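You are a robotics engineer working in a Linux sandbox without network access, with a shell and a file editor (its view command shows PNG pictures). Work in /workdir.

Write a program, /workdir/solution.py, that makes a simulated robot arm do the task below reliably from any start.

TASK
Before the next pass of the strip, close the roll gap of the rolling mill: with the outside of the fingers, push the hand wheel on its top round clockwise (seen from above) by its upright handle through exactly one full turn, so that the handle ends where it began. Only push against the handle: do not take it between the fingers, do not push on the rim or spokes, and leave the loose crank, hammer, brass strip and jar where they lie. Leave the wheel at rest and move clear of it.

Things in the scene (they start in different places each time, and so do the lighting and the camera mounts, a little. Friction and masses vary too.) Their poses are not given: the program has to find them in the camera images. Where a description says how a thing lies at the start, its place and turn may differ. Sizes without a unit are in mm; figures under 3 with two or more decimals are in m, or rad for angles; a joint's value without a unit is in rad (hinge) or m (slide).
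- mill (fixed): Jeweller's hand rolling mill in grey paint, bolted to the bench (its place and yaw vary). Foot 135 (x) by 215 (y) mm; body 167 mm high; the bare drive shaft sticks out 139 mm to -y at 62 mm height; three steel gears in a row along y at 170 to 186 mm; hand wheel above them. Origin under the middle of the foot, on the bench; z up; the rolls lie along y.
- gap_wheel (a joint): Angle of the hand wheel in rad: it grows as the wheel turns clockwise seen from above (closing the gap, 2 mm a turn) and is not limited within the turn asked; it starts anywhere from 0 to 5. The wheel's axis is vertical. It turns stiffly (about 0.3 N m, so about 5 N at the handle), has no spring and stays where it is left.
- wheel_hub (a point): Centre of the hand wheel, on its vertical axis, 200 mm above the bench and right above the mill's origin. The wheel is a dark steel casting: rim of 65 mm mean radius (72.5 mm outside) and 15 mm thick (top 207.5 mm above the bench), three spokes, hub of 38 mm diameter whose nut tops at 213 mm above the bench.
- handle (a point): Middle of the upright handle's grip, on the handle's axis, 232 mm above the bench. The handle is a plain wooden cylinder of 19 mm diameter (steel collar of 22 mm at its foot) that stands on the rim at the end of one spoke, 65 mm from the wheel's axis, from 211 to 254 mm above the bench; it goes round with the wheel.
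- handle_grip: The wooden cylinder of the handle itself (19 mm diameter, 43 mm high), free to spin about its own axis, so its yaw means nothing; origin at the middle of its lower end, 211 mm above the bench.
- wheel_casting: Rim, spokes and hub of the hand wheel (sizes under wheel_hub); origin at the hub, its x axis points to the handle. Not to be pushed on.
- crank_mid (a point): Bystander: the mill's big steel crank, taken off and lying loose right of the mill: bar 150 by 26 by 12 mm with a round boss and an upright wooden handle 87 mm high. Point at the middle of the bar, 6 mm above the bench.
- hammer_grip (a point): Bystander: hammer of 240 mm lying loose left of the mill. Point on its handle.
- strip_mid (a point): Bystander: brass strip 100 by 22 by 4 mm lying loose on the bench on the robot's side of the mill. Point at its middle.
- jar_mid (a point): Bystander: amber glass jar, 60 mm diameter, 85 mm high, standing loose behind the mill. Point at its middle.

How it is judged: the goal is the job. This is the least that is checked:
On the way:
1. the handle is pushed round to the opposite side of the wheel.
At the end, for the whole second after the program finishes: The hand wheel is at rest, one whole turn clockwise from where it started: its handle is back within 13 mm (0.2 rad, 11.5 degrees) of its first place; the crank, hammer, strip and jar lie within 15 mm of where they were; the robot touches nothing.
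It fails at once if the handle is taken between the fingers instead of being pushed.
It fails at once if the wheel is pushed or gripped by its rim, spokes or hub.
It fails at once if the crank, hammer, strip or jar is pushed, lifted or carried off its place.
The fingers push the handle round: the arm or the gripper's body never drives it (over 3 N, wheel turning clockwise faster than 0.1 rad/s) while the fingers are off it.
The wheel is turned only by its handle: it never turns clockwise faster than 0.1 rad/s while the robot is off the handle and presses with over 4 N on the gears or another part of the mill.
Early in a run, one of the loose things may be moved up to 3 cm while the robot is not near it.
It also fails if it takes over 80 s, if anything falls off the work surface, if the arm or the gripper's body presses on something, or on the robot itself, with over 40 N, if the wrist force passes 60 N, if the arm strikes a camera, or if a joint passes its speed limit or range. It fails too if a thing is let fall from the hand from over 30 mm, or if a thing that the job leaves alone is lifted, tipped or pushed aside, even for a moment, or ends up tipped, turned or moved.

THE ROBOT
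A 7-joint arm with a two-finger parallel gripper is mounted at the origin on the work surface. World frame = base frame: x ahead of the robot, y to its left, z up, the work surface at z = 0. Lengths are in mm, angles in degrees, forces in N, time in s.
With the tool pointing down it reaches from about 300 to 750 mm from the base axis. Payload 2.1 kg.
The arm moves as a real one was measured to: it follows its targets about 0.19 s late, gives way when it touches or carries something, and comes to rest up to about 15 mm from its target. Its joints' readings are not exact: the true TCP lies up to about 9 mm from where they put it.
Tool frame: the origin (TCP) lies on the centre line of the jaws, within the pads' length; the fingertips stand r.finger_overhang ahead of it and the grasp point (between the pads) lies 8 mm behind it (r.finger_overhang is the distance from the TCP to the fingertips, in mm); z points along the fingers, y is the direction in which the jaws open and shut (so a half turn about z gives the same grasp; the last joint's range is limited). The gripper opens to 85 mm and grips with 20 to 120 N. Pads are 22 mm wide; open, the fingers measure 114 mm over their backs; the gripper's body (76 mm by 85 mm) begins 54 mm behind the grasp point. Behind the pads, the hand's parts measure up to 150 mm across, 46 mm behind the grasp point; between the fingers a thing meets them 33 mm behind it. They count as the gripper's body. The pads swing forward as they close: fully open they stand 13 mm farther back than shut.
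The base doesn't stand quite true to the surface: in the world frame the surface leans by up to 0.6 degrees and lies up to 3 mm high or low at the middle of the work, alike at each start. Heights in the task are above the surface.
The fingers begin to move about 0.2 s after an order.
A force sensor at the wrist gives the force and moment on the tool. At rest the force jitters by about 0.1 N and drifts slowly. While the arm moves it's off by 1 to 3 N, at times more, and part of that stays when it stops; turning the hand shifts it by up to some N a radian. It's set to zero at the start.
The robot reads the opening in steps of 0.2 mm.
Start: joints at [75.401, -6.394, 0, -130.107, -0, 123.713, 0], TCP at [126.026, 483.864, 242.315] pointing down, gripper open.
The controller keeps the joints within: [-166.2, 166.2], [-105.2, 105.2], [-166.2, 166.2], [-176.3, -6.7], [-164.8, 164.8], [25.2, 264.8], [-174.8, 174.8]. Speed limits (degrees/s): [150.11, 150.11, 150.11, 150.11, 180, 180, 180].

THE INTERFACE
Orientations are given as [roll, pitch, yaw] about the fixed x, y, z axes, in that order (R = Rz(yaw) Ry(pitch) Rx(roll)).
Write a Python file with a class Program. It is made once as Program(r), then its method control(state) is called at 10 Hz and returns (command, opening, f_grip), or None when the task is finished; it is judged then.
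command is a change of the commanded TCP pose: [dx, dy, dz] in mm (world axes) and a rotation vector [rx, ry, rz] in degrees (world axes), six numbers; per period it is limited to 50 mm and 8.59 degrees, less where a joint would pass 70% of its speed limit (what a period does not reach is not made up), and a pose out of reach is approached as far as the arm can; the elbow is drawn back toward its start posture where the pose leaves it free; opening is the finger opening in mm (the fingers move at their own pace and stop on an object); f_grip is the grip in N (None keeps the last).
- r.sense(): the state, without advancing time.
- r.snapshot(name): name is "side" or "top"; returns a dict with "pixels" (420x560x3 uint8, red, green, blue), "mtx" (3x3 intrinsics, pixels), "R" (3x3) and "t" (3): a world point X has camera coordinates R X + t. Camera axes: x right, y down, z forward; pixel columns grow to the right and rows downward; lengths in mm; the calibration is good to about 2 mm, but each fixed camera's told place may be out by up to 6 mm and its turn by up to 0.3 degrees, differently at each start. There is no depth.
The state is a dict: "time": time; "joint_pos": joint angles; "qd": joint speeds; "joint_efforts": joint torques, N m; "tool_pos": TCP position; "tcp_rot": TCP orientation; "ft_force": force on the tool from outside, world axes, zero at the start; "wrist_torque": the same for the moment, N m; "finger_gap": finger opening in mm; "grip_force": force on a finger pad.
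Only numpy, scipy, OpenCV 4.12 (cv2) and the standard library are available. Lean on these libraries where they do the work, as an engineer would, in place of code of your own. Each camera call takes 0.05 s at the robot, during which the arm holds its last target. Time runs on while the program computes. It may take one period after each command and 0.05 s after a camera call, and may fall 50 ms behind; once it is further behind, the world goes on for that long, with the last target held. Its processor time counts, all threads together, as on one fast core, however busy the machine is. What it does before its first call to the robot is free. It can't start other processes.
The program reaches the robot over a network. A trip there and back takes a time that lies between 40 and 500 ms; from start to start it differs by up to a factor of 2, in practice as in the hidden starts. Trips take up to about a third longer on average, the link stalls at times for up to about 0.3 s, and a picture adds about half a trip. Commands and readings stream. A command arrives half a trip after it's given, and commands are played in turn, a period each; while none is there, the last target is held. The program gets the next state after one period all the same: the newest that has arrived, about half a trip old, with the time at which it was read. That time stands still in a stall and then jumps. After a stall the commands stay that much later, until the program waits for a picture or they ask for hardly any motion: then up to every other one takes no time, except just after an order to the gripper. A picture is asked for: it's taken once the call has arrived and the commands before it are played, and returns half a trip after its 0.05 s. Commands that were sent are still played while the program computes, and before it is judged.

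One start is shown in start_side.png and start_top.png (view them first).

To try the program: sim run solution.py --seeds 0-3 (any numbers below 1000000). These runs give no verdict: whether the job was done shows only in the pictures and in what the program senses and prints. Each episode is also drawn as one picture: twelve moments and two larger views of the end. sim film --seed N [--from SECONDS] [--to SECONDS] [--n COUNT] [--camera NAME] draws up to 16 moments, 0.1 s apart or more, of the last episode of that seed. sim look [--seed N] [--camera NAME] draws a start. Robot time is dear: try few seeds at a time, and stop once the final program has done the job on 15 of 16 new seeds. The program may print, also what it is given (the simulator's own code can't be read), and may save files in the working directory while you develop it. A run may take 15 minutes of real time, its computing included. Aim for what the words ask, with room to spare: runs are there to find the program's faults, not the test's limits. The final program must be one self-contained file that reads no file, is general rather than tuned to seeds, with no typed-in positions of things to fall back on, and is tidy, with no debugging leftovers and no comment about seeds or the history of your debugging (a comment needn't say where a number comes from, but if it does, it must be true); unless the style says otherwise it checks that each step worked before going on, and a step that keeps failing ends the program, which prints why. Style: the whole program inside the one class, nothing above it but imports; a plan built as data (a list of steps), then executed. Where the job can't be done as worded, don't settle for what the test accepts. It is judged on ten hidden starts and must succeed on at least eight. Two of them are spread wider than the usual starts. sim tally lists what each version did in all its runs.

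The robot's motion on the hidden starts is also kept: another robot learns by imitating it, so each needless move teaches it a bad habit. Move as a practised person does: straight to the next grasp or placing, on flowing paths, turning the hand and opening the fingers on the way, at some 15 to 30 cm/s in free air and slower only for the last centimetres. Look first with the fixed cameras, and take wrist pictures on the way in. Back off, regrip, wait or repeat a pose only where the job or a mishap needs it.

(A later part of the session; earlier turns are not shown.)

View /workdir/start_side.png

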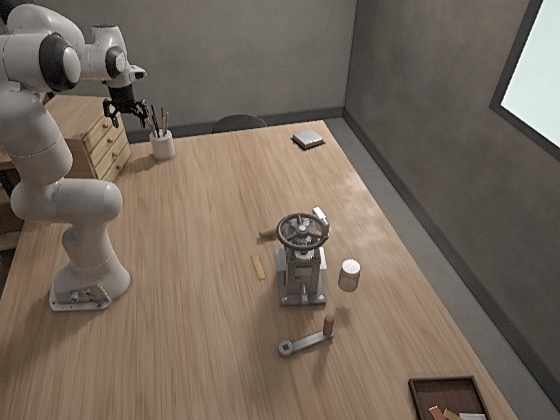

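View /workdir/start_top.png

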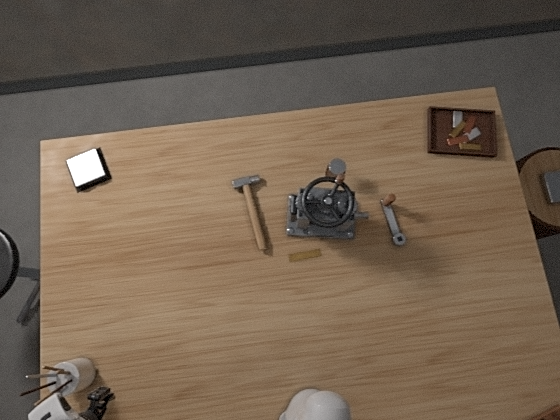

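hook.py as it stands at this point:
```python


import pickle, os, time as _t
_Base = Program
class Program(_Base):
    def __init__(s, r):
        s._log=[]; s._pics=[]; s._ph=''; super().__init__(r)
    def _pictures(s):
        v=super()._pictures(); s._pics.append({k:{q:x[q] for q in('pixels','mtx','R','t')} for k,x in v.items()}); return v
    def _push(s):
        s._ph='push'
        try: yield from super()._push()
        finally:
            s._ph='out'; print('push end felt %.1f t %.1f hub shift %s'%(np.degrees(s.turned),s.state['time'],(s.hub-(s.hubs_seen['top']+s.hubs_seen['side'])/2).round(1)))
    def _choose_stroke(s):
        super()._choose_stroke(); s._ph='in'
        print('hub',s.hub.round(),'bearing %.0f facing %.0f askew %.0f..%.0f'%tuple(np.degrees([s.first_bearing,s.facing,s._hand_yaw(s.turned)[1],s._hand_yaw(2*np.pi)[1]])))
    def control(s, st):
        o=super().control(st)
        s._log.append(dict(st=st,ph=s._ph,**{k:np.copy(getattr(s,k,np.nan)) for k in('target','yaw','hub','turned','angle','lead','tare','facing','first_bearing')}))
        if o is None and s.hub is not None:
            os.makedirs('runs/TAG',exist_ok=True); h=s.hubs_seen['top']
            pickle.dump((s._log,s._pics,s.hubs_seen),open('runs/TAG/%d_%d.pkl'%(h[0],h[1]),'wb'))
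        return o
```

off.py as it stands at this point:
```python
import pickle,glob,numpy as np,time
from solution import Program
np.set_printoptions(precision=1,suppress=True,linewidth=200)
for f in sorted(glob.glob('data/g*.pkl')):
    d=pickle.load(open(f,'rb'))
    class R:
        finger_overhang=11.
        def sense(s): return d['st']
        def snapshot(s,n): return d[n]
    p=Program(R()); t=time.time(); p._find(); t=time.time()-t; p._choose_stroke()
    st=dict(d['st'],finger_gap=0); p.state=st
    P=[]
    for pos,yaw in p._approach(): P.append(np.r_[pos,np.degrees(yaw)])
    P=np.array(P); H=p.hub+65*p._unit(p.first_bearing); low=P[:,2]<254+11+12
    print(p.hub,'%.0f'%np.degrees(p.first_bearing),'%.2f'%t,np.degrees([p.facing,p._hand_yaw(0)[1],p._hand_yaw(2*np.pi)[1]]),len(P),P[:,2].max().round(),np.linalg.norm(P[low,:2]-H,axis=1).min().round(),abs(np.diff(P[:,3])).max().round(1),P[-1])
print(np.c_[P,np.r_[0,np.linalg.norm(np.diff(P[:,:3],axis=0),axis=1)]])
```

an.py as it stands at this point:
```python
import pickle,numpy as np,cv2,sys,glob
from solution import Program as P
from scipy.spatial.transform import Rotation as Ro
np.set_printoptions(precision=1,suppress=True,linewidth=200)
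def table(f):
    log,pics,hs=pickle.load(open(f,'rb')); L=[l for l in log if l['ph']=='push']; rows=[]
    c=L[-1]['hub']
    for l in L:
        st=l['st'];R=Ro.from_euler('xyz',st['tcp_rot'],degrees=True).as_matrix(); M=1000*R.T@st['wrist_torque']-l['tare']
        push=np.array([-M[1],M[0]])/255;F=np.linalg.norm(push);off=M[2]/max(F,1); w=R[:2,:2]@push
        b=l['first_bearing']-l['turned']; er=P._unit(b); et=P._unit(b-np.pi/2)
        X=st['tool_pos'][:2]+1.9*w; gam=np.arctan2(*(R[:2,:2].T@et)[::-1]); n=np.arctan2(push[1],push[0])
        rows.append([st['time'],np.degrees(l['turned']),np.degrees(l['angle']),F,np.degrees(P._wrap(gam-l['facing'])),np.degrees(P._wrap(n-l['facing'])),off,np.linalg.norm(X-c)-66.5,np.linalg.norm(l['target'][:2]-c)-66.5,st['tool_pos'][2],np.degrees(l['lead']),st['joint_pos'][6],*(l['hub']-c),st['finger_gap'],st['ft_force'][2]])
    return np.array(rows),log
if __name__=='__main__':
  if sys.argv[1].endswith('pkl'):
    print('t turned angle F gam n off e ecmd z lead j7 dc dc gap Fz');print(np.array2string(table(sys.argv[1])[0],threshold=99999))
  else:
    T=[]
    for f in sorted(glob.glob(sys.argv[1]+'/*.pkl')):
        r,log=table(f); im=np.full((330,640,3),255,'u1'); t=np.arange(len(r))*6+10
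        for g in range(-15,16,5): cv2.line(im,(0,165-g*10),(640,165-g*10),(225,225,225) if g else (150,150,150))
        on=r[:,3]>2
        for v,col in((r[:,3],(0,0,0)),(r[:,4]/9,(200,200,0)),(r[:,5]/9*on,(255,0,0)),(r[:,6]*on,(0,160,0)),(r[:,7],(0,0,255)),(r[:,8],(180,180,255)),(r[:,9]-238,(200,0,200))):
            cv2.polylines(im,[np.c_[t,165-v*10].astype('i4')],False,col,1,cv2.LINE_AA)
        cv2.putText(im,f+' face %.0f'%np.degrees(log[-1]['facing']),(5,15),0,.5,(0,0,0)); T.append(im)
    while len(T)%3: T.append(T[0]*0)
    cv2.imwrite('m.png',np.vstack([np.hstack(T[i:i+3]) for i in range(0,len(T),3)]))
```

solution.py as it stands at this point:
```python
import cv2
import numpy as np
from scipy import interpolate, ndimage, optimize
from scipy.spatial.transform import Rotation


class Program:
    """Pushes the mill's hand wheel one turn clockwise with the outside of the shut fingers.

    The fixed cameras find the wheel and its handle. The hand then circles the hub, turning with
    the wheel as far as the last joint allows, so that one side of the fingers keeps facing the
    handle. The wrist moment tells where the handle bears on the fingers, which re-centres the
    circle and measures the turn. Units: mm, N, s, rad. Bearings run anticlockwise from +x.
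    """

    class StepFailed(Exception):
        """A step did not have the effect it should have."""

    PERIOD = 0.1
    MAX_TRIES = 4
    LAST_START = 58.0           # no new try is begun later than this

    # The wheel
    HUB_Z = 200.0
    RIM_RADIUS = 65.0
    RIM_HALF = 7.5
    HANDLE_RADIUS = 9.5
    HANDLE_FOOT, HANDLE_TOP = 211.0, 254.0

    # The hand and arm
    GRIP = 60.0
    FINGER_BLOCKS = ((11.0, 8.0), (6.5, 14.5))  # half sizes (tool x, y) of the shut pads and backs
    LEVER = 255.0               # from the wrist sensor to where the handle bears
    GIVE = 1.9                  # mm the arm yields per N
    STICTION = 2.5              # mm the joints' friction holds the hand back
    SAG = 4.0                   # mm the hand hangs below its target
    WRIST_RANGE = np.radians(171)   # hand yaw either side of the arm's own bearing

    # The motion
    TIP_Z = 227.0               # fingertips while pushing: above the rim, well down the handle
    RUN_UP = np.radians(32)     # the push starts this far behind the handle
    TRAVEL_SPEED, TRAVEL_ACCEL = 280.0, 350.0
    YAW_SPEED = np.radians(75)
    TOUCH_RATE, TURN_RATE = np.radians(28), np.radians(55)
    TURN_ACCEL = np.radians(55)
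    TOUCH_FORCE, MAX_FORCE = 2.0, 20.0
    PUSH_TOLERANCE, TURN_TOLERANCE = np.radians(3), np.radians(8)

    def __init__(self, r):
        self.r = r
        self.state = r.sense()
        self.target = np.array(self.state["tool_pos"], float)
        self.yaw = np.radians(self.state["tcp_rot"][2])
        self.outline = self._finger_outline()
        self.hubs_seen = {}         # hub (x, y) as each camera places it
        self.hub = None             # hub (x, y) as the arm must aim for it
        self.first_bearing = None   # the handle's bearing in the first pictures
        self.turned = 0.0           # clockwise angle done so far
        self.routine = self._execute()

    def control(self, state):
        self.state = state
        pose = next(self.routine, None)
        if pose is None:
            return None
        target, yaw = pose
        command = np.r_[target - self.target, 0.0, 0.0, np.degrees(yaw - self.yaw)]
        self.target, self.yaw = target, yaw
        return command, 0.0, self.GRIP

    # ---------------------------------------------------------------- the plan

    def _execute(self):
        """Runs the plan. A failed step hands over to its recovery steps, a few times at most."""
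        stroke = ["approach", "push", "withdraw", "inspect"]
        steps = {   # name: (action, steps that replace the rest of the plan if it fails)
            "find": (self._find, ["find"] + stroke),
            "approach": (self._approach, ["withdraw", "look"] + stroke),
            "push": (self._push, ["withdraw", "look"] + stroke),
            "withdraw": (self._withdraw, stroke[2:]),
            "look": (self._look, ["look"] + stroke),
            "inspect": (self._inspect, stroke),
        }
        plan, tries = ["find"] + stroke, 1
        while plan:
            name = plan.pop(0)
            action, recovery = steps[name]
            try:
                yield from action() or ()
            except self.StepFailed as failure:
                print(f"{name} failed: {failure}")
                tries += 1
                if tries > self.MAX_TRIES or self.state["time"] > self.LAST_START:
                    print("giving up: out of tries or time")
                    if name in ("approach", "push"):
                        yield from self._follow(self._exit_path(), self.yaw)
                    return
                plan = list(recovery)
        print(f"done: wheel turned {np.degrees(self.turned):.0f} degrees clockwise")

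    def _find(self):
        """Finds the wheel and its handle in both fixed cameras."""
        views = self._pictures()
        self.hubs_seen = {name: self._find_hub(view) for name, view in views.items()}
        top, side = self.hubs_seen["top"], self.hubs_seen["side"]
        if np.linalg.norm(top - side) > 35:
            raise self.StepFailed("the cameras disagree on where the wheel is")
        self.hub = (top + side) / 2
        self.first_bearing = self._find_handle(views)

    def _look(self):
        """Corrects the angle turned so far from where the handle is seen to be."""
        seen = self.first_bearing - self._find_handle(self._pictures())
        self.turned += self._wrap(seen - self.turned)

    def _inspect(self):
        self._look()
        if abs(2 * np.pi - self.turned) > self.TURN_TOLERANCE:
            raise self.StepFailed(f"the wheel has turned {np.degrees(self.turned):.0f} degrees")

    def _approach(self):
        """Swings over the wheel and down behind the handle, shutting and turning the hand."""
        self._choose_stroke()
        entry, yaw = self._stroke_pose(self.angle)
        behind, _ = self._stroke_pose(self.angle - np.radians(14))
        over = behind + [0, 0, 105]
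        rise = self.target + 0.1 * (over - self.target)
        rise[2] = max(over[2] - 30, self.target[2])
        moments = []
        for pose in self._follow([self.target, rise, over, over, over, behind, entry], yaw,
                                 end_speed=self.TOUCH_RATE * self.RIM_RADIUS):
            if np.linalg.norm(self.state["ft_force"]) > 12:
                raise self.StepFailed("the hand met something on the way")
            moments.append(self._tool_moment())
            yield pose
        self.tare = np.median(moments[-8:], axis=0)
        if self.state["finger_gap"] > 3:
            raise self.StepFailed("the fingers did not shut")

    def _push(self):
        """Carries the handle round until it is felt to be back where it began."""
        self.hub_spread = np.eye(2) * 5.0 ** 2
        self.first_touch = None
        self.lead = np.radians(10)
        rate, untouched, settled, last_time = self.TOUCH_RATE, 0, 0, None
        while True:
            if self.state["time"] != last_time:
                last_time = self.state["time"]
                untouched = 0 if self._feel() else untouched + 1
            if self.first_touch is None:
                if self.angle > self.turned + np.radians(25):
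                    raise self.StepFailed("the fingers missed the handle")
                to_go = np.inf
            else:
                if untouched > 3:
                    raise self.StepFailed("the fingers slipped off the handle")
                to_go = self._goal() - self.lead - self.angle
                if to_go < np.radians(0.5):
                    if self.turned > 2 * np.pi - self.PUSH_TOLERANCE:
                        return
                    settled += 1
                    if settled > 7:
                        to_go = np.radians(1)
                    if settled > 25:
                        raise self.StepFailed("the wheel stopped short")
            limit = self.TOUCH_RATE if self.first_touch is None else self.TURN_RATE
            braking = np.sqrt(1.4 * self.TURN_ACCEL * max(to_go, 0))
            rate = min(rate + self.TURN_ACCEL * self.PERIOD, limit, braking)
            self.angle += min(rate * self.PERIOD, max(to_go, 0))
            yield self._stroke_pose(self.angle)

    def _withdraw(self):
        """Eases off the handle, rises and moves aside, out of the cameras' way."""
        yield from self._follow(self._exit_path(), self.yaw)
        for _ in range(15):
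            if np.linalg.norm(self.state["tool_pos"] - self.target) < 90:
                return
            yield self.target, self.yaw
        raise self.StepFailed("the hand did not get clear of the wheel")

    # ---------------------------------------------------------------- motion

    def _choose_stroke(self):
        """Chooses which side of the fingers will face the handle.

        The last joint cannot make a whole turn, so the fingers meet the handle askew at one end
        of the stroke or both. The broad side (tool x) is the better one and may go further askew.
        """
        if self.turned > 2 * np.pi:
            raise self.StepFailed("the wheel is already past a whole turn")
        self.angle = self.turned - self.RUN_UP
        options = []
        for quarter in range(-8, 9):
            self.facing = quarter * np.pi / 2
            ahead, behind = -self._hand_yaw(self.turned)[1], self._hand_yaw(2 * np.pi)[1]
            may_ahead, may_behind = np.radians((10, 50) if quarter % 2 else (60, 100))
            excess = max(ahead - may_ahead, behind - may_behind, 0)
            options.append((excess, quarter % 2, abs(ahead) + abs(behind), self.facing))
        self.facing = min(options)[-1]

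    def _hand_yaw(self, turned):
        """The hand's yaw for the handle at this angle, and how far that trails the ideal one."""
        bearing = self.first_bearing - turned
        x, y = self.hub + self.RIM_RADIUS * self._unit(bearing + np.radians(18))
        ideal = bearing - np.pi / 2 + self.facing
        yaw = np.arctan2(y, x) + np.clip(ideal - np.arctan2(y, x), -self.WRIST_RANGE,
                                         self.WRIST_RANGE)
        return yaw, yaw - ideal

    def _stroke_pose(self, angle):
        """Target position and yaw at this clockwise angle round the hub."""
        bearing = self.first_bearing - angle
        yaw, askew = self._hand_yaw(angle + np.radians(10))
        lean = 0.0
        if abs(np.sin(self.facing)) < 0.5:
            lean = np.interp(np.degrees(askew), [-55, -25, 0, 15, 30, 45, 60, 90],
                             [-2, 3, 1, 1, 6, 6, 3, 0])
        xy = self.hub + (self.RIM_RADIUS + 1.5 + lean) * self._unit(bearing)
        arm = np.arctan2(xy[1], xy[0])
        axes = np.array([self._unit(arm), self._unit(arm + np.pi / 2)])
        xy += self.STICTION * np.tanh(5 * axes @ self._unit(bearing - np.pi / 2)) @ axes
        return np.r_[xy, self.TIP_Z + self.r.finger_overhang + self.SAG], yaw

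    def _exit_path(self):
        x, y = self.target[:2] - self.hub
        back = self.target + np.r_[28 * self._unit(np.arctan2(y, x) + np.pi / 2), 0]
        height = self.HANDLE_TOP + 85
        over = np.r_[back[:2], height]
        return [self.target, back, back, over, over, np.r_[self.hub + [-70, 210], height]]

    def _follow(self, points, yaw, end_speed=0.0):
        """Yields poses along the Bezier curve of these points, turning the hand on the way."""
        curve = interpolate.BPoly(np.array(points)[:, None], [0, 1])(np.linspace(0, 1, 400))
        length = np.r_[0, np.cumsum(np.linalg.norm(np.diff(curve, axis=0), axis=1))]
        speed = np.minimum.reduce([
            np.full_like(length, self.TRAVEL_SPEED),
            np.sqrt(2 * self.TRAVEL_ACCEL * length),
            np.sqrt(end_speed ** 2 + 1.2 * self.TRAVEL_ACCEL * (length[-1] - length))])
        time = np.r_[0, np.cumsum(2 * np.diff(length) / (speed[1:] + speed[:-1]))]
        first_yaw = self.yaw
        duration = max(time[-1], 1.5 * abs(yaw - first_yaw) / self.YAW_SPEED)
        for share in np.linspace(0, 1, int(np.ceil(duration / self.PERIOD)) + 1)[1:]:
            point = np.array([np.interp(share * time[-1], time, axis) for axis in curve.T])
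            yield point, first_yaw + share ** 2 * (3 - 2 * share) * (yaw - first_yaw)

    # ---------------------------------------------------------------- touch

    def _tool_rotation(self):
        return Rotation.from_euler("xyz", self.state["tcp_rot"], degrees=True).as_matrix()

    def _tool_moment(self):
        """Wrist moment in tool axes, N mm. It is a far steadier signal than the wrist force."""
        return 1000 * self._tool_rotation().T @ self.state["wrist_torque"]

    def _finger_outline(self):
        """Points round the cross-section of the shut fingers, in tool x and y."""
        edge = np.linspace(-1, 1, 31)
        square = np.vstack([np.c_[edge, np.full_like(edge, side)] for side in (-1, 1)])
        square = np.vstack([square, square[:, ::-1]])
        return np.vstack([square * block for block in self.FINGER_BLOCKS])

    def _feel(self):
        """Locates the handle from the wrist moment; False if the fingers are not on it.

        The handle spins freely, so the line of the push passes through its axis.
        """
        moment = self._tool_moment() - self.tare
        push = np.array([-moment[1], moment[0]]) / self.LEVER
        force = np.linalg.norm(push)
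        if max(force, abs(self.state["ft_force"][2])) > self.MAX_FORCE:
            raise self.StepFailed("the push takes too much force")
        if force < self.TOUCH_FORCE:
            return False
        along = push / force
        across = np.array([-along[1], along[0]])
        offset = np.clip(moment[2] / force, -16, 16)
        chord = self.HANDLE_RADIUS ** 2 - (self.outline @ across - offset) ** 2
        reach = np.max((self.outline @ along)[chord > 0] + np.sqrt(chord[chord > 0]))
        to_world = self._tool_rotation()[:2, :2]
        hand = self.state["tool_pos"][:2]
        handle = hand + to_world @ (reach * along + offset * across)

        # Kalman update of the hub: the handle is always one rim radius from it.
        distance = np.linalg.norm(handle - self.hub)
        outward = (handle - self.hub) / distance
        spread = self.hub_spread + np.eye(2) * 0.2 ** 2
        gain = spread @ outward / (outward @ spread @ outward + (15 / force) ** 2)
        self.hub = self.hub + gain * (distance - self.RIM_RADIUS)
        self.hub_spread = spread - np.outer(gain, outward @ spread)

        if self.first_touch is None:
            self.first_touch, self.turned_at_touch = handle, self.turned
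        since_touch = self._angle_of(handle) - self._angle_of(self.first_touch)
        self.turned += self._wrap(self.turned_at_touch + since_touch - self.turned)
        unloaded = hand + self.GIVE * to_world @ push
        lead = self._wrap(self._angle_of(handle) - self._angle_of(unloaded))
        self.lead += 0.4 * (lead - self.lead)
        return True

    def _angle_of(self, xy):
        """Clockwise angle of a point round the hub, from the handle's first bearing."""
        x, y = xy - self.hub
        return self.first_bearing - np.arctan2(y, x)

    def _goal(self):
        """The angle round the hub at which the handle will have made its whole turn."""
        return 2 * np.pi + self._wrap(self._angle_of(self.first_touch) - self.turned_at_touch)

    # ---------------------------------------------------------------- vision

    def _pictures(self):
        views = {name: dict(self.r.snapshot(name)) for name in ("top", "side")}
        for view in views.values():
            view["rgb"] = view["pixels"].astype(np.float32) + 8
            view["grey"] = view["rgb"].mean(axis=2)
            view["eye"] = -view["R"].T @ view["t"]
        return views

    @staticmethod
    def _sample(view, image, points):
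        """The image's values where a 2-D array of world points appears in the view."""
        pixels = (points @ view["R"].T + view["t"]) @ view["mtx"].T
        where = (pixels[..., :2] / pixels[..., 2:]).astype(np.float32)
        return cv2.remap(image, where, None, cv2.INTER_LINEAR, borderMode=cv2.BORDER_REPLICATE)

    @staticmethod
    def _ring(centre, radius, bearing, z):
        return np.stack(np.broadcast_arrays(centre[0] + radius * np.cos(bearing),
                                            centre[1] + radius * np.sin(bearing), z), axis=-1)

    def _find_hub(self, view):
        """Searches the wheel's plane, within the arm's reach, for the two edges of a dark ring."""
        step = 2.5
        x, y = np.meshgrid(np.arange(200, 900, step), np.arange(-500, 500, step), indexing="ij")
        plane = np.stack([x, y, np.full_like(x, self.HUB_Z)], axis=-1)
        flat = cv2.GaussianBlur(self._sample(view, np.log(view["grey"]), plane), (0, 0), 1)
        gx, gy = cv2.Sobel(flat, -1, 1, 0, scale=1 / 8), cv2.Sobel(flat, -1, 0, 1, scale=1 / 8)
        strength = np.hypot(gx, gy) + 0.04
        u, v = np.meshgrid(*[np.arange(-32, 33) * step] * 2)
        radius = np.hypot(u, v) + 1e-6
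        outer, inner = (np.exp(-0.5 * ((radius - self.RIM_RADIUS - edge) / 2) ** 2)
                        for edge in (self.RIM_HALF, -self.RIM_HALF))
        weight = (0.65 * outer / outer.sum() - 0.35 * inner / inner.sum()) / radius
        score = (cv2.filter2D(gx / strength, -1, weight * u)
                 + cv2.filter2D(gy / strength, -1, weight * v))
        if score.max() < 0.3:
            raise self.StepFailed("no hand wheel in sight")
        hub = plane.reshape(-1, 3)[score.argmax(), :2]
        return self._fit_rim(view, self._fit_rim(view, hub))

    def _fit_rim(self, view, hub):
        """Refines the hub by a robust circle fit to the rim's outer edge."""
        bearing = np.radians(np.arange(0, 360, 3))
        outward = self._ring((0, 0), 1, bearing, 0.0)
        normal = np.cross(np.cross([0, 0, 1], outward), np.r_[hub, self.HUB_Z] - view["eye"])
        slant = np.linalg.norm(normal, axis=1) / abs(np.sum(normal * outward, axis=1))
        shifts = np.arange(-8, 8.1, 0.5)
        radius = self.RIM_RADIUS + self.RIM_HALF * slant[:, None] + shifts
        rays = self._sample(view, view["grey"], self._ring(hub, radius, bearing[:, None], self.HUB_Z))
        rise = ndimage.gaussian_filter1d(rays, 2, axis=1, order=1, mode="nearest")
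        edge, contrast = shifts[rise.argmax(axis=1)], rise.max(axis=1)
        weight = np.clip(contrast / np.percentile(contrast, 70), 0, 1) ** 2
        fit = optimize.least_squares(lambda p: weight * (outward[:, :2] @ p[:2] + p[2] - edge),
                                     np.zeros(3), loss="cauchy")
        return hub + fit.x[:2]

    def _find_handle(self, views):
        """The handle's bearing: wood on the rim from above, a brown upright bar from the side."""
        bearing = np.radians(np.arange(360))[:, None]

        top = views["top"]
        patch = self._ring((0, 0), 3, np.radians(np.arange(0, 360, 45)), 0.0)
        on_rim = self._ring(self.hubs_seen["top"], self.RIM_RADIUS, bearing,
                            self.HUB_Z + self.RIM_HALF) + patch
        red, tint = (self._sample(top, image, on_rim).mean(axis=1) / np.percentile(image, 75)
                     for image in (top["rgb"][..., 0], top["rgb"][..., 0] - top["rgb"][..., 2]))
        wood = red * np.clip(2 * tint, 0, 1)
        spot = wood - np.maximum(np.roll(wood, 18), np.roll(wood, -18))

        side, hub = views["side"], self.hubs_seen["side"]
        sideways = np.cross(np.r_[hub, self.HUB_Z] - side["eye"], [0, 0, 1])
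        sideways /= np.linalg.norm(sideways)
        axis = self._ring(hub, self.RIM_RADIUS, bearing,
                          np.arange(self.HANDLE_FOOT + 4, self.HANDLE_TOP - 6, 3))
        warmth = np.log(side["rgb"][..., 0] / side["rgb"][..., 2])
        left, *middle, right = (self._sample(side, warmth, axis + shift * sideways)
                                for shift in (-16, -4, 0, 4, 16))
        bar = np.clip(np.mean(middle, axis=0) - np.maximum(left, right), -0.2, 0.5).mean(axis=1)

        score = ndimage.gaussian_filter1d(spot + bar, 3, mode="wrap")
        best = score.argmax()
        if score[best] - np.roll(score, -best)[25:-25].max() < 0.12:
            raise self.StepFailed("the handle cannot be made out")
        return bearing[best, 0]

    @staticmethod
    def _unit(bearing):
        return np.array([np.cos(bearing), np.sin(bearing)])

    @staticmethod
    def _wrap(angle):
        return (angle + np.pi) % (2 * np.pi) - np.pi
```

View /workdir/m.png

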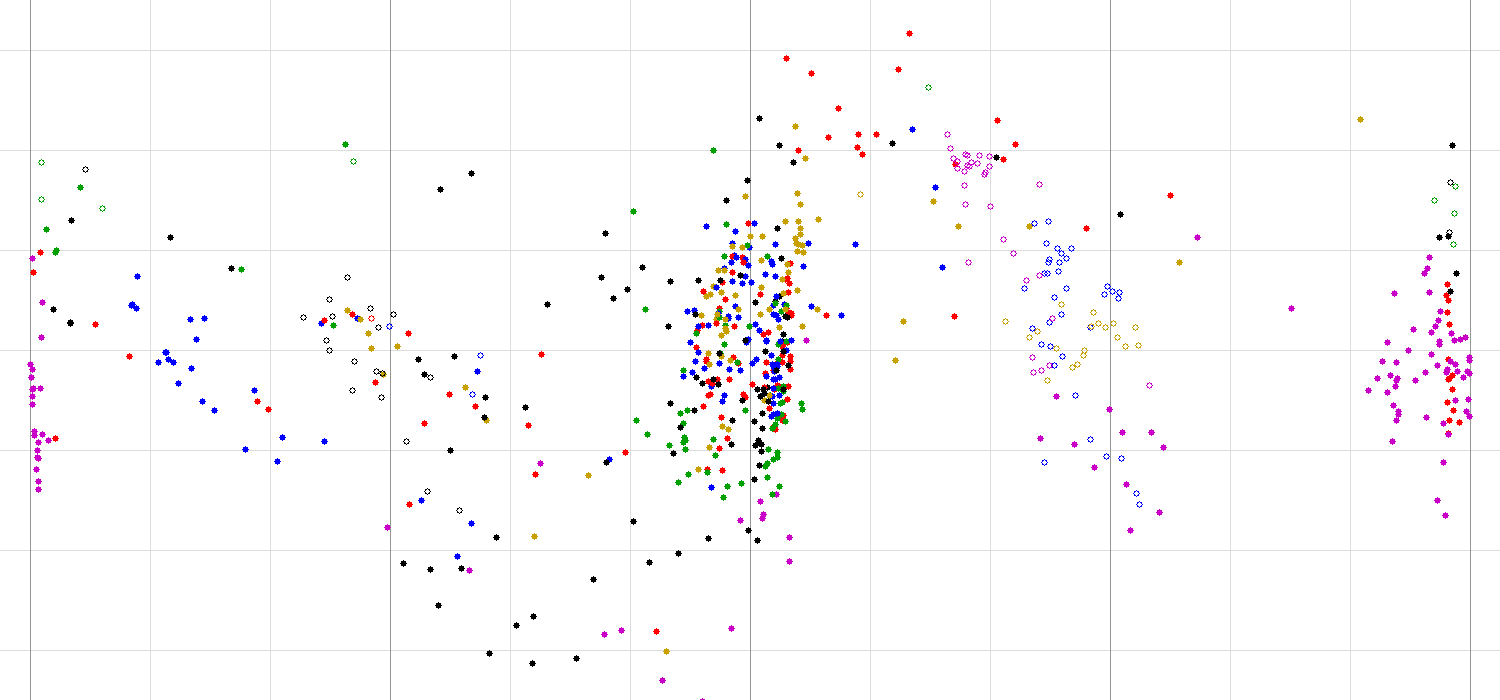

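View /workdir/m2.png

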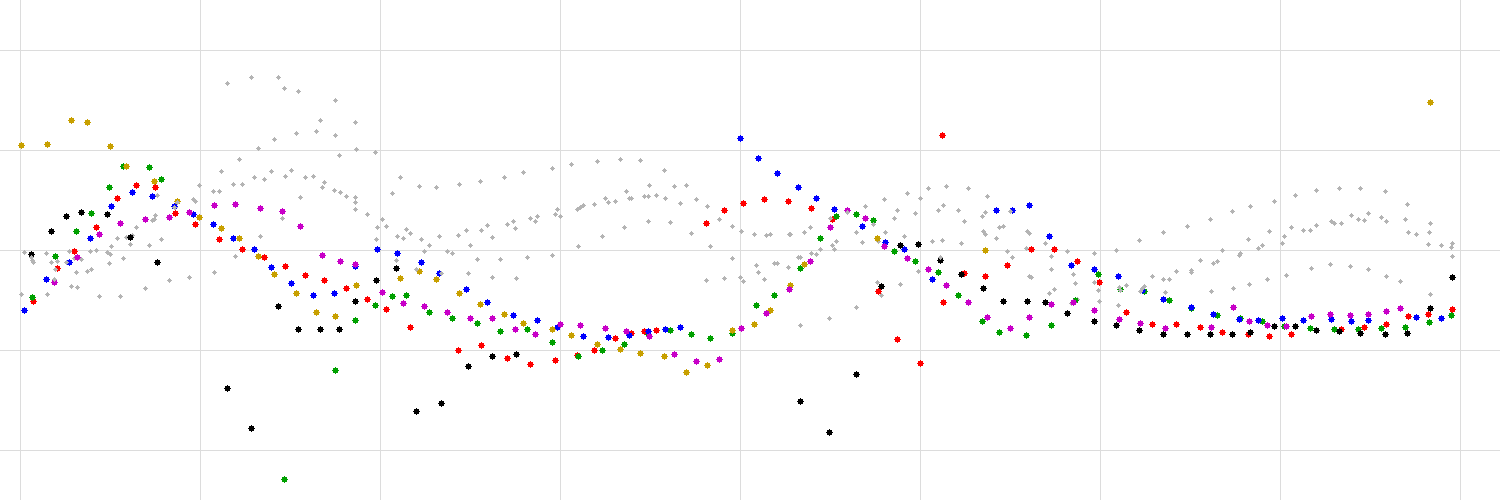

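```bash
cd /workdir; cat > loc.py <<'E'
import numpy as np,sys
np.set_printoptions(precision=1,suppress=True,linewidth=200)
KN=np.arange(0,181,15.)
def run(lean,CF,err,rate,span=200,dt=.008,blocks=((11,7.5),(6,13.5)),dg=0):
    # complex plane, ccw-mirrored; hand fixed; gamma = tangent direction in the tool frame
    N=len(CF);F0=5.3;K=F0/CF;b=.2*K;kc=3.
    th=np.full(N,-np.pi/2-np.radians(10)); x=65*np.exp(1j*th)-20*1j*np.exp(1j*th); ok=np.ones(N,bool); Fm=np.zeros(N); when=np.full(N,999.)
    a=-np.pi/2-np.radians(10+10)
    for i in range(int((span+10)/rate/dt)):
        a+=np.radians(rate)*dt; g=(np.degrees(a)+100-.2*rate+dg)%180; j=(g/15).astype(int) if np.ndim(g) else int(g/15); u=g/15-j
        ar=np.arange(N); L=lean[ar,j]*(1-u)+lean[ar,(j+1)%12]*u
        cmd=(66+L+err)*np.exp(1j*a)*np.sqrt(1+(.2*np.radians(rate))**2)
        H=65*np.exp(1j*th);h=H-x;f=0
        for p,q in blocks:
            d=h-(np.clip(h.real,-p,p)+1j*np.clip(h.imag,-q,q)); n=abs(d)+1e-9; f=f+kc*np.maximum(9.8-n,0)*d/n*.999
        x=x+dt*(K*(cmd-x)-f)/b; ft=(f*np.conj(1j*np.exp(1j*th))).real
        th=th+dt*np.sign(ft)*np.maximum(abs(ft)-F0,0)/.03/65*.6
        bad=(np.angle(x/H)>0)&ok; when[bad]=np.degrees(th[bad])+90; ok&=~bad; Fm=np.maximum(Fm,abs(f)*ok)
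    return ok,when,Fm
CFs=np.array([8,11,14.]);E=np.arange(-6,6.1,1)
def ev(leans,rate,**k):
    P=len(leans);CF=np.tile(np.repeat(CFs,len(E)),P);err=np.tile(E,P*3)
    ok,w,F=run(np.repeat(leans,3*len(E),0),CF,err,rate,**k); return ok.reshape(P,3,-1),w.reshape(P,3,-1)
if __name__=='__main__':
  rng=np.random.default_rng(0)
  for rate in(55,30):
    print('rate',rate); print(ev(np.zeros((1,12)),rate)[1][0]); print(ev(np.zeros((1,12))+3,rate)[1][0])
    mu=np.full(12,3.);sd=np.full(12,4.);wt=np.exp(-.5*(E/3)**2)
    for it in range(12):
        X=mu+sd*rng.standard_normal((80,12));ok,w=ev(X,rate,dg=rng.uniform(-8,8,80*39)); s=((ok+.3*np.minimum(w,200)/200)*wt).sum((1,2))/wt.sum()/3-.0003*(X**2).mean(1)
        el=X[np.argsort(-s)[:14]];mu=el.mean(0);sd=.7*el.std(0)+.3*sd
    print(mu);print(ev(mu[None],rate)[1][0])
E
time python3 loc.py
```

```text
rate 55
[[ 53.   55.3  57.3  59.2  60.8  62.3  63.6  64.8  65.8  66.9 999.  999.  115.6]
 [ 40.4  43.5  46.2  48.6  50.7  52.7  54.4  56.1  57.6  59.   60.2  61.4 120. ]
 [ 28.7  32.4  35.6  38.4  40.9  43.2  45.3  47.3  49.1  50.7  52.3  53.7  55.1]]
[[ 59.2  60.8  62.3  63.6  64.8  65.8  66.9 999.  999.  115.6  96.5  61.2  27.9]
 [ 48.6  50.7  52.7  54.4  56.1  57.6  59.   60.2  61.4 120.   84.   23.7   6.6]
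 [ 38.4  40.9  43.2  45.3  47.3  49.1  50.7  52.3  53.7  55.1  95.1   4.5  -2.5]]
[-0.9  3.  10.2  2.7  8.5  2.6 -0.4 -0.6  8.2 -0.6  1.5  0.3]
[[ 62.   63.   64.1  97.7 999.  999.  999.  999.  999.   48.5  34.4  27.5  24.2]
 [ 54.3  55.6  56.8  57.9  59.   60.  999.  999.  999.   45.8  29.5  24.1  20. ]
 [ 46.3  48.   49.5  50.9  52.2  53.4  54.5  55.6 999.  999.   28.9  21.4  16.1]]
rate 30
[[ 56.6  58.5  60.2  61.7  63.1  64.4  65.4  66.4 999.  999.  999.  999.  112.5]
 [ 45.9  48.5  50.8  52.8  54.6  56.3  57.8  59.1  60.4  61.6  62.6 113.7  95.5]
 [ 35.1  38.5  41.4  44.   46.2  48.2  50.   51.7  53.2  54.6  56.   57.2  58.4]]
[[ 61.7  63.1  64.4  65.4  66.4 999.  999.  999.  999.  112.5  95.5  75.4  34.1]
 [ 52.8  54.6  56.3  57.8  59.1  60.4  61.6  62.6 113.7  95.5  68.1  38.3   0.5]
 [ 44.   46.2  48.2  50.   51.7  53.2  54.6  56.   57.2  58.4 100.   -2.4  -7.2]]
[ 4.3 -1.6  8.1  4.   0.6  8.1 -1.8  0.6 -1.   4.8  4.2  1.4]
[[ 64.9  65.7  66.5 999.  999.  999.  999.  999.  999.   71.3  33.6  26.6  24.5]
 [ 53.2  58.1  59.9  61.2  62.2 999.  999.  999.  999.   38.2  30.   20.5  18.1]
 [ 42.4  44.1  46.3  49.5  53.1  56.2  57.8 147.5 999.   39.   16.2  12.4  -7.3]]

real	0m12.138s
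user	0m12.438s
sys	0m0.056s
```

```bash
cd /workdir; cat > fit.py <<'E'
import pickle,glob,numpy as np,sys
from an import table,P,Ro
from scipy import optimize
np.set_printoptions(precision=2,suppress=True,linewidth=200)
A=[];Y=[];Z=[]
for f in sorted(glob.glob(sys.argv[1]+'/*.pkl')):
    r,log=table(f); L=[l for l in log if l['ph']=='push']; c=L[-1]['hub']; az=np.arctan2(c[1],c[0]); ax=np.array([P._unit(az),P._unit(az+np.pi/2)])
    for i in range(8,len(L)):
        st=L[i]['st']
        if r[i,3]>3.5 and r[i,1]-r[i-1,1]>2 and st['time']-L[i-6]['st']['time']<.8:
            R=Ro.from_euler('xyz',st['tcp_rot'],degrees=True).as_matrix(); M=1000*R.T@st['wrist_torque']-L[i]['tare']; F=ax@R[:2,:2]@np.array([-M[1],M[0]])/255
            d=ax@(st['tool_pos'][:2]-c); cm=ax@((L[i-4]['target']+L[i-5]['target'])[:2]/2-c)
            A.append(np.r_[d,F,np.linalg.norm(cm)*1.001]); Z.append([np.hypot(*c),st['tool_pos'][2]-L[i-4]['target'][2]])
A=np.array(A);print(len(A))
def res(p,nh):
    X=A[:,:2]+A[:,2:4]*p[:2]; b=np.arctan2(X[:,1],X[:,0]); u=p[2]+sum(p[3+2*k]*np.cos((2*k+2)*b)+p[4+2*k]*np.sin((2*k+2)*b) for k in range(nh))
    return np.hypot(*X.T)+u-A[:,4]
for nh in(0,1,2,3):
    f=optimize.least_squares(res,np.r_[1.5,2.4,np.zeros(1+2*nh)],args=(nh,),loss='soft_l1'); print(nh,f.x,f.fun.std())
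Z=np.array(Z)
for x in np.unique(Z[:,0]): print(x.round(),Z[Z[:,0]==x,1].mean().round(1),Z[Z[:,0]==x,1].std().round(1))
E
python3 fit.py 'runs/[ab]'; python3 fit.py runs/b | head -5
```

```text
627
0 [2.61 1.96 2.11] 3.35030119327761
1 [2.07 2.37 2.32 0.33 3.19] 2.9251430346611142
2 [2.01 2.39 2.32 0.2  3.43 0.76 0.71] 2.8516839292335874
3 [ 2.01  2.4   2.36  0.26  3.44  0.8   0.69  0.31 -0.27] 2.863642406759281
507.0 -2.4 0.7
527.0 -5.4 0.1
527.0 -5.0 0.3
530.0 -1.8 0.6
607.0 -1.9 0.1
613.0 -2.4 0.2
621.0 -2.0 0.3
628.0 -4.1 0.8
637.0 -2.1 1.2
637.0 -4.1 0.1
663.0 -5.3 0.3
680.0 -5.2 0.4
409
0 [2.75 1.92 2.03] 2.3281098744255715
1 [2.23 2.28 2.15 0.39 2.54] 2.1943649254997495
2 [2.16 2.34 2.2  0.2  2.89 0.79 0.62] 2.091454584229566
3 [ 2.14  2.36  2.26  0.27  2.96  0.86  0.63  0.3  -0.38] 2.1061572986161576
```

```bash
cd /workdir; python3 - <<'E'
s=open('solution.py').read()
vision=s[s.index("    # ---------------------------------------------------------------- vision"):]
head='''import cv2
import numpy as np
from scipy import interpolate, ndimage, optimize
from scipy.spatial.transform import Rotation


class Program:
    """Pushes the mill's hand wheel one turn clockwise with the outside of the shut fingers.

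    The fixed cameras find the wheel and its handle. The hand circles the hub and turns with the
    wheel, so that the broad side of the shut fingers keeps facing the handle: the arm is soft, and
    the handle would roll off their corners. The wrist moment tells where the handle bears on the
    fingers, which re-centres the circle and measures the turn.

    Units are mm, N, s and rad. A "bearing" runs anticlockwise from +x; an "angle" runs clockwise
    round the hub from where the handle was first seen.
    """

    class StepFailed(Exception):
        """A step did not have the effect it should have."""

    PERIOD = 0.1
    FULL_TURN = 2 * np.pi
    MAX_TRIES = 4
    LAST_START = 58.0           # no new try is begun later than this

    # The wheel
    HUB_Z = 200.0
    RIM_RADIUS, RIM_HALF = 65.0, 7.5
    HANDLE_RADIUS, HANDLE_FOOT, HANDLE_TOP = 9.5, 211.0, 254.0
    WHEEL_DRAG = 5.0            # force at the handle, until it has been felt

    # The hand and arm
    GRIP = 60.0
    PADS, BACKS = (11.0, 7.5), (6.0, 14.0)  # half sizes of the shut fingers in tool x and y
    LEVER = 255.0               # from the wrist sensor to where the handle bears
    GIVE = 2.2                  # mm the arm yields per N
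    SAG = 4.0                   # the hand hangs this far below its target
    STICTION = np.radians(1.5)  # the hand comes to rest this far round short of its target
    WRIST_RANGE = np.radians(171)   # hand yaw either side of the arm's own bearing

    # The motion
    TIP_Z = 227.0               # fingertips while pushing: above the rim, well down the handle
    RUN_UP = np.radians(22)     # a push starts this far before the handle
    ASKEW_FIRST, ASKEW_LAST = np.radians(30), np.radians(45)  # slant allowed at a push's two ends
    TRAVEL_SPEED, TRAVEL_ACCEL = 280.0, 350.0
    YAW_RATE = np.radians(80)
    TOUCH_RATE, TURN_RATE, TURN_ACCEL = np.radians(28), np.radians(55), np.radians(55)
    TOUCH_FORCE, BUMP_FORCE, MAX_FORCE = 2.0, 12.0, 20.0
    PUSH_TOLERANCE, TURN_TOLERANCE = np.radians(4), np.radians(9)

    def __init__(self, r):
        self.r = r
        self.state = r.sense()
        self.target = np.array(self.state["tool_pos"], float)
        self.yaw = np.radians(self.state["tcp_rot"][2])
        self.outline = self._finger_outline()

        self.hubs_seen = {}         # hub (x, y) as each camera places it
        self.hub = None             # hub (x, y) as the arm must aim for it
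        self.hub_spread = None      # its covariance
        self.first_bearing = None   # of the handle in the first pictures
        self.turned = 0.0           # angle at which the handle was last seen or felt
        self.drag = self.WHEEL_DRAG

        self.angle = 0.0            # angle to which the hand's target takes the handle
        self.rate = 0.0
        self.facing = 0.0           # which broad side pushes: a number of half turns of the hand
        self.tare = None            # wrist moment in free air
        self.first_touch = None     # (handle position, angle seen) where this try met the handle
        self.off_centre = 0.0       # how far outward the fingers are from being centred on it
        self.felt_at = None
        self.routine = self._execute()

    def control(self, state):
        self.state = state
        pose = next(self.routine, None)
        if pose is None:
            return None
        target, yaw = pose
        command = np.r_[target - self.target, 0.0, 0.0, np.degrees(yaw - self.yaw)]
        self.target, self.yaw = target, yaw
        return command, 0.0, self.GRIP

    # ---------------------------------------------------------------- the plan

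    def _execute(self):
        """Looks, plans the rest of the turn and runs that plan; after a mishap, does so again."""
        for _ in range(self.MAX_TRIES):
            name = "look"
            try:
                self._look()
                if self._turn_is_whole():
                    break
                if self.turned > self.FULL_TURN or self.state["time"] > self.LAST_START:
                    break
                for name, action, *arguments in self._plan():
                    yield from action(*arguments)
            except self.StepFailed as failure:
                print(f"{name} failed: {failure}")
                if name not in ("look", "withdraw"):
                    yield from self._retreat()
        else:
            print("giving up: too many tries")
            return
        verdict = "done" if self._turn_is_whole() else "giving up, past the mark or out of time"
        print(f"{verdict}: the wheel has turned {np.degrees(self.turned):.0f} degrees clockwise")

    def _plan(self):
        """The steps, as (name, action, arguments...), that finish the turn from where it stands.

        The last joint has less than a whole turn of travel. One sweep does if a broad side of the
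        fingers is then not too far askew at its ends; otherwise the wrist turns back half way.
        """
        sides = [n * np.pi for n in range(-4, 5)]

        def askew(facing, *angles):
            return np.array([self._askew(angle, facing) for angle in angles])

        def excess(facing):
            first, last = askew(facing, self.turned, self.FULL_TURN)
            return max(abs(first) - self.ASKEW_FIRST, abs(last) - self.ASKEW_LAST)

        facing = min(sides, key=excess)
        pushes = [("push", self._push_home)]
        if excess(facing) > 0:
            half_way = (self.turned + self.FULL_TURN) / 2 - np.radians(25)
            facing = min(sides, key=lambda side: abs(np.r_[
                askew(side, self.turned, half_way), askew(side + np.pi, self.FULL_TURN)]).sum())
            pushes = [("push", self._push_past, half_way), ("unwind", self._unwind)] + pushes
        return [("approach", self._approach, facing), *pushes, ("withdraw", self._withdraw)]

    def _turn_is_whole(self):
        return abs(self.turned - self.FULL_TURN) <= self.TURN_TOLERANCE

    # ---------------------------------------------------------------- the steps

    def _look(self):
        """Finds the wheel in both fixed cameras; once it is known, reads how far it has turned."""
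        views = self._pictures()
        if self.first_bearing is not None:
            seen = self.first_bearing - self._find_handle(views)
            self.turned += self._wrap(seen - self.turned)
            return
        self.hubs_seen = {name: self._find_hub(view) for name, view in views.items()}
        top, side = self.hubs_seen["top"], self.hubs_seen["side"]
        if np.linalg.norm(top - side) > 35:
            raise self.StepFailed("the cameras disagree on where the wheel is")
        self.hub = (top + side) / 2
        self.first_bearing = self._find_handle(views)

    def _approach(self, facing):
        """Swings over the wheel and down behind the handle, shutting and turning the hand."""
        self.facing, self.first_touch, self.off_centre = facing, None, 0.0
        self.hub_spread = np.eye(2) * 5.0 ** 2
        self.angle, self.rate = self.turned - self.RUN_UP, self.TOUCH_RATE
        entry, yaw = self._push_pose(self.angle)
        behind, _ = self._push_pose(self.angle - np.radians(14))
        over = behind + [0, 0, 105]
        rise = self.target + 0.1 * (over - self.target)
        rise[2] = max(over[2] - 30, self.target[2])
        moments = []
        for pose in self._follow([self.target, rise, over, over, over, behind, entry], yaw,
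                                 end_speed=self.rate * self.RIM_RADIUS):
            if np.linalg.norm(self.state["ft_force"]) > self.BUMP_FORCE:
                raise self.StepFailed("the hand met something on the way")
            moments.append(self._tool_moment())
            yield pose
        self.tare = np.median(moments[-8:], axis=0)
        if self.state["finger_gap"] > 3:
            raise self.StepFailed("the fingers did not shut")

    def _push_past(self, angle):
        """Pushes the handle on past this angle without slowing down."""
        while self.angle < angle:
            self._feel()
            yield self._advance(np.inf)

    def _unwind(self):
        """Eases off the handle, turns the wrist back to the other broad side and pushes on."""
        ramp = 0.7
        duration = self.PERIOD * np.ceil((np.pi / self.YAW_RATE + ramp) / self.PERIOD)
        times = np.arange(self.PERIOD / 2, duration, self.PERIOD)
        swing = np.clip(np.minimum(times, duration - times) / ramp, 0, 1)
        start = self._askew(self.angle, self.facing)
        for share, askew in zip(swing, start + np.pi * np.cumsum(swing) / swing.sum()):
            self._push_force()
            self.angle += (1 - share) * self.rate * self.PERIOD
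            slant = np.interp(askew, np.radians([0, 25, 155, 180]), np.radians([0, 25, -25, 0]))
            load = np.interp(askew, np.radians([15, 40, 140, 165]), [1, -0.4, -0.4, 1])
            yield (self._push_target(self.angle, slant, load),
                   self._square_yaw(self.angle, self.facing) + askew)
        self.facing += np.pi

    def _push_home(self):
        """Pushes the handle on until it is felt to be back where it began."""
        overtime = 0.0
        while True:
            self._feel()
            to_go = self._home_angle() + self.STICTION - self.angle
            if to_go < np.radians(0.5):
                if self.turned > self.FULL_TURN - self.PUSH_TOLERANCE:
                    return
                overtime += self.PERIOD
                if overtime > 3:
                    raise self.StepFailed("the wheel stopped short")
                to_go = np.radians(0.7) if overtime > 0.6 else 0.0
            yield self._advance(to_go)

    def _withdraw(self):
        yield from self._retreat()
        if self.state["tool_pos"][2] < self.HANDLE_TOP + 40:
            raise self.StepFailed("the hand did not get clear of the wheel")

    # ---------------------------------------------------------------- motion

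    def _advance(self, to_go):
        """The next pose round the circle, braking so as to stop within this angle."""
        limit = self.TURN_RATE if self.first_touch else self.TOUCH_RATE
        braking = np.sqrt(1.4 * self.TURN_ACCEL * to_go)
        self.rate = min(self.rate + self.TURN_ACCEL * self.PERIOD, limit, braking)
        self.angle += min(self.rate * self.PERIOD, to_go)
        return self._push_pose(self.angle)

    def _square_yaw(self, angle, facing):
        """The yaw that puts this broad side square to the handle's way at this angle."""
        return self.first_bearing - angle - np.pi / 2 + facing

    def _askew(self, angle, facing):
        """How far anticlockwise of square the last joint's range keeps the hand at this angle."""
        x, y = self.hub + self.RIM_RADIUS * self._unit(self.first_bearing - angle + np.radians(18))
        wrist = self._square_yaw(angle, facing) - np.arctan2(y, x)
        return np.clip(wrist, -self.WRIST_RANGE, self.WRIST_RANGE) - wrist

    def _push_pose(self, angle):
        askew = self._askew(angle, self.facing)
        return self._push_target(angle, askew), self._square_yaw(angle, self.facing) + askew

    def _push_target(self, angle, slant, load=1.0):
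        """The target that centres a side, so slanted, on the handle with this share of the push."""
        bearing = self.first_bearing - angle
        give = load * self.GIVE * self.drag / np.cos(min(abs(slant), self.ASKEW_LAST))
        standoff = self.PADS[0] + self.HANDLE_RADIUS - give
        # Lag and joint friction draw the hand off a commanded circle in a repeatable pattern.
        phase = bearing + np.radians(9) - np.arctan2(self.hub[1], self.hub[0])
        ripple = 2.0 + 2.9 * np.sin(2 * phase) + np.cos(4 * phase - np.radians(38))
        radius = self.RIM_RADIUS + ripple - 0.4 * self.off_centre
        xy = (self.hub + radius * self._unit(bearing)
              - standoff * self._unit(bearing - np.pi / 2 + slant))
        return np.r_[xy, self.TIP_Z + self.r.finger_overhang + self.SAG]

    def _retreat(self):
        """Eases off the handle, rises and moves aside, out of the cameras' way."""
        back = self.target + np.r_[30 * self._unit(self.first_bearing - self.angle + np.pi / 2), 0]
        height = self.HANDLE_TOP + 85
        over = np.r_[back[:2], height]
        aside = np.r_[self.hub + [-70, 210], height]
        yield from self._follow([self.target, back, back, over, over, aside], self.yaw)

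'''
a=s.index("    def _follow("); b=s.index("    def _feel(")
mid=s[a:b].replace("self.YAW_SPEED","self.YAW_RATE").replace("for block in self.FINGER_BLOCKS])","for block in (self.PADS, self.BACKS)])")
feel='''    def _push_force(self):
        """The push on the handle in tool x and y, and its moment about the tool's axis."""
        moment = self._tool_moment() - self.tare
        push = np.array([-moment[1], moment[0]]) / self.LEVER
        if max(np.linalg.norm(push), abs(self.state["ft_force"][2])) > self.MAX_FORCE:
            raise self.StepFailed("the push takes too much force")
        return push, moment[2]

    def _feel(self):
        """Follows the handle by touch, refining the hub, the wheel's drag and the angle turned."""
        if self.state["time"] == self.felt_at:
            return
        self.felt_at = self.state["time"]
        hand, to_world = self.state["tool_pos"][:2], self._tool_rotation()[:2, :2]
        push, twist = self._push_force()
        force = np.linalg.norm(push)
        if force < self.TOUCH_FORCE:
            if self._wrap(self._angle_of(hand) - self.turned) > np.radians(5):
                raise self.StepFailed("the fingers have passed the handle")
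            return

        # The handle spins freely, so its axis lies on the line of the push, one radius clear of
        # the fingers' outline.
        along = push / force
        across = np.array([-along[1], along[0]])
        offset = np.clip(twist / force, -15, 15)
        chord = self.HANDLE_RADIUS ** 2 - (self.outline @ across - offset) ** 2
        reach = np.max((self.outline @ along)[chord > 0] + np.sqrt(chord[chord > 0]))
        in_tool = reach * along + offset * across
        handle = hand + to_world @ in_tool

        # Kalman update of the hub, from which the handle is always one rim radius away.
        distance = np.linalg.norm(handle - self.hub)
        outward = (handle - self.hub) / distance
        spread = self.hub_spread + np.eye(2) * 0.2 ** 2
        gain = spread @ outward / (outward @ spread @ outward + (15 / force) ** 2)
        self.hub = self.hub + gain * (distance - self.RIM_RADIUS)
        self.hub_spread = spread - np.outer(gain, outward @ spread)

        self.first_touch = self.first_touch or (handle, self.turned)
        home = self._home_angle()
        self.turned += self._wrap(self._angle_of(handle) - home - self.turned)
        if self.turned - self.first_touch[1] > np.radians(3):
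            onward = np.array([outward[1], -outward[0]])
            self.drag += 0.1 * (onward @ to_world @ push - self.drag)
        self.off_centre += 0.5 * (in_tool[1] * np.sign(in_tool[0]) - self.off_centre)

    def _angle_of(self, xy):
        x, y = xy - self.hub
        return self.first_bearing - np.arctan2(y, x)

    def _home_angle(self):
        """The angle at which the handle will have made its whole turn, going by the first touch."""
        if not self.first_touch:
            return self.FULL_TURN
        handle, seen = self.first_touch
        return self.FULL_TURN + self._wrap(self._angle_of(handle) - seen)

'''
open('solution.py','w').write(head+mid+feel+vision)
E
cat > hook.py <<'E'


import pickle, os, time as _t
_Base = Program
class Program(_Base):
    def __init__(s, r):
        s._log=[]; s._pics=[]; s._ph=''; super().__init__(r)
    def _pictures(s):
        v=super()._pictures(); s._pics.append({k:{q:x[q] for q in('pixels','mtx','R','t')} for k,x in v.items()}); return v
    def _retreat(s):
        s._ph='out'; print('push end felt %.1f t %.1f hub shift %s drag %.1f'%(np.degrees(s.turned),s.state['time'],(s.hub-(s.hubs_seen['top']+s.hubs_seen['side'])/2).round(1),s.drag))
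        yield from super()._retreat()
    def _push_force(s):
        s._ph='push'; return super()._push_force()
    def _plan(s):
        p=super()._plan(); s._ph='in'; f=p[0][2]; f2=f+np.pi*(len(p)>3)
        print('hub',s.hub.round(),'steps',len(p),'bearing %.0f facing %.0f askew %.0f..%.0f'%tuple(np.degrees([s.first_bearing,f,s._askew(s.turned,f),s._askew(2*np.pi,f2)]))); return p
    def control(s, st):
        o=super().control(st)
        s._log.append(dict(st=st,ph=s._ph,**{k:np.copy(getattr(s,k,np.nan)) for k in('target','yaw','hub','turned','angle','off_centre','tare','facing','first_bearing')},home=s._home_angle()))
        if o is None and s.hub is not None:
            os.makedirs('runs/TAG',exist_ok=True); h=s.hubs_seen['top']
            pickle.dump((s._log,s._pics,s.hubs_seen),open('runs/TAG/%d_%d.pkl'%(h[0],h[1]),'wb'))
        return o
E
sed -i "s/b=l\['first_bearing'\]-l\['turned'\]/b=l['first_bearing']-l['turned']-l.get('home',0)/; s/np.degrees(l\['lead'\])/l.get('off_centre',0)/; s/1.9\*w/2.2*w/" an.py
cat > off.py <<'E'
import pickle,glob,numpy as np,time
from solution import Program
np.set_printoptions(precision=1,suppress=True,linewidth=200)
for f in sorted(glob.glob('data/g*.pkl')):
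    d=pickle.load(open(f,'rb'))
    class R:
        finger_overhang=11.
        def sense(s): return d['st']
        def snapshot(s,n): return d[n]
    p=Program(R()); p._look(); plan=p._plan()
    p.state=dict(d['st'],finger_gap=0); p._feel=lambda:None; P=[]
    for name,act,*a in plan[:-1]:
        for pos,yaw in act(*a):
            p.target,p.yaw=pos,yaw;P.append(np.r_[pos,np.degrees(yaw),np.degrees(p.angle)])
            if name!='approach': p.turned=p.angle
        if name=='approach': n=len(P);Q=np.array(P);H=p.hub+65*p._unit(p.first_bearing); low=Q[:,2]<254+11+12; p.first_touch=(H,0.)
    P=np.array(P); w=P[:,3]-np.degrees(np.arctan2(P[:,1],P[:,0]))
    print(p.hub,'%.0f'%np.degrees(p.first_bearing),len(plan),n,len(P),'clear',np.linalg.norm(Q[low,:2]-H,axis=1).min().round(),'dyaw',abs(np.diff(P[:,3])).max().round(1),'wrist',w.min().round(),w.max().round())
print(np.c_[P,np.r_[0,np.linalg.norm(np.diff(P[:,:3],axis=0),axis=1)]][60:110])
E
python3 off.py
```

```text
[521.7  57.2] 308 5 35 134 clear 34.0 dyaw 7.8 wrist -145.0 57.0
[ 611.4 -115.7] 123 5 38 137 clear 34.0 dyaw 7.8 wrist -142.0 66.0
[511.   37.8] 176 5 34 133 clear 35.0 dyaw 7.8 wrist -100.0 107.0
[635.2 -62.5] 342 5 40 139 clear 35.0 dyaw 7.8 wrist -103.0 98.0
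[638.8 187.2] 332 5 36 135 clear 34.0 dyaw 7.8 wrist -133.0 69.0
[601.7   0.9] 164 5 36 135 clear 35.0 dyaw 7.8 wrist -109.0 98.0
[467.4 123.3] 265 3 33 109 clear 34.0 dyaw 5.5 wrist -171.0 172.0
[639.1 -30.4] 53 5 37 136 clear 35.0 dyaw 7.8 wrist -41.0 162.0
[702.6  31.2] 184 5 39 138 clear 35.0 dyaw 7.8 wrist -89.0 117.0
[439.2  67.1] 112 3 29 105 clear 30.0 dyaw 5.7 wrist -172.0 170.0
[ 611.7 -118.3] 184 5 41 140 clear 35.0 dyaw 7.8 wrist -74.0 132.0
[505.9  28.8] 292 5 36 135 clear 34.0 dyaw 7.8 wrist -156.0 46.0
[443.4 236. ] 268 3 30 106 clear 35.0 dyaw 5.8 wrist -171.0 172.0
[627.  227.5] 327 5 35 134 clear 34.0 dyaw 7.8 wrist -141.0 61.0
[ 620.  -148.5] 167 5 41 140 clear 35.0 dyaw 7.8 wrist -90.0 116.0
[648.6 165.5] 171 5 34 133 clear 35.0 dyaw 7.8 wrist -117.0 90.0
[[685.9 224.4 242.  -40.2 121.2   6.7]
 [691.6 220.7 242.  -45.7 126.7   6.7]
 [696.8 216.5 242.  -51.2 132.2   6.8]
 [701.6 211.7 242.  -56.7 137.7   6.8]
 [705.7 206.4 242.  -62.2 143.2   6.7]
 [709.2 200.6 242.  -67.7 148.7   6.7]
 [712.  194.5 242.  -73.2 154.2   6.7]
 [713.9 188.2 242.  -78.7 159.7   6.6]
 [715.  182.2 242.  -83.2 164.8   6.1]
 [715.1 177.1 242.  -85.9 169.1   5.1]
 [714.7 173.  242.  -86.6 172.7   4.2]
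 [713.9 169.7 242.  -85.5 175.4   3.4]
 [712.9 167.2 242.  -82.4 177.4   2.7]
 [711.1 168.7 242.  -77.4 178.6   2.3]
 [708.9 172.5 242.  -70.6 178.9   4.4]
 [708.6 177.9 242.  -62.7 178.9   5.3]
 [709.2 181.1 242.  -54.9 178.9   3.3]
 [710.5 181.3 242.  -47.1 178.9   1.3]
 [711.8 181.3 242.  -39.3 178.9   1.3]
 [713.1 181.3 242.  -31.4 178.9   1.3]
 [714.4 181.3 242.  -23.6 178.9   1.3]
 [715.8 181.2 242.  -15.8 178.9   1.3]
 [717.1 181.1 242.   -7.9 178.9   1.3]
 [718.3 180.8 242.   -0.1 178.9   1.3]
 [719.6 180.6 242.    7.7 178.9   1.3]
 [720.9 180.3 242.   15.5 178.9   1.3]
 [722.2 179.9 242.   23.4 178.9   1.3]
 [723.4 179.5 242.   31.2 178.9   1.3]
 [724.6 179.  242.   39.  178.9   1.3]
 [724.3 175.7 242.   46.8 178.9   3.3]
 [722.5 170.6 242.   54.7 178.9   5.3]
 [719.3 166.6 242.   61.5 179.3   5.2]
 [716.7 163.1 242.   66.5 180.5   4.4]
 [715.7 161.3 242.   69.6 182.5   2.1]
 [714.4 158.5 242.   70.7 185.2   3.1]
 [713.  154.8 242.   70.  188.8   4. ]
 [711.3 150.3 242.   67.3 193.1   4.8]
 [709.3 144.9 242.   62.8 198.2   5.7]
 [706.9 139.3 242.   57.3 203.7   6.1]
 [704.1 133.8 242.   51.8 209.2   6.1]
 [701.1 128.4 242.   46.3 214.7   6.2]
 [697.6 123.2 242.   40.8 220.2   6.3]
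 [693.7 118.2 242.   35.3 225.7   6.4]
 [689.3 113.5 242.   29.8 231.2   6.4]
 [684.4 109.2 242.   24.3 236.7   6.5]
 [679.  105.4 242.   18.8 242.2   6.6]
 [673.3 102.3 242.   13.3 247.7   6.6]
 [667.1  99.8 242.    7.8 253.2   6.6]
 [660.8  98.  242.    2.3 258.7   6.6]
 [654.2  96.9 242.   -3.2 264.2   6.6]]
```

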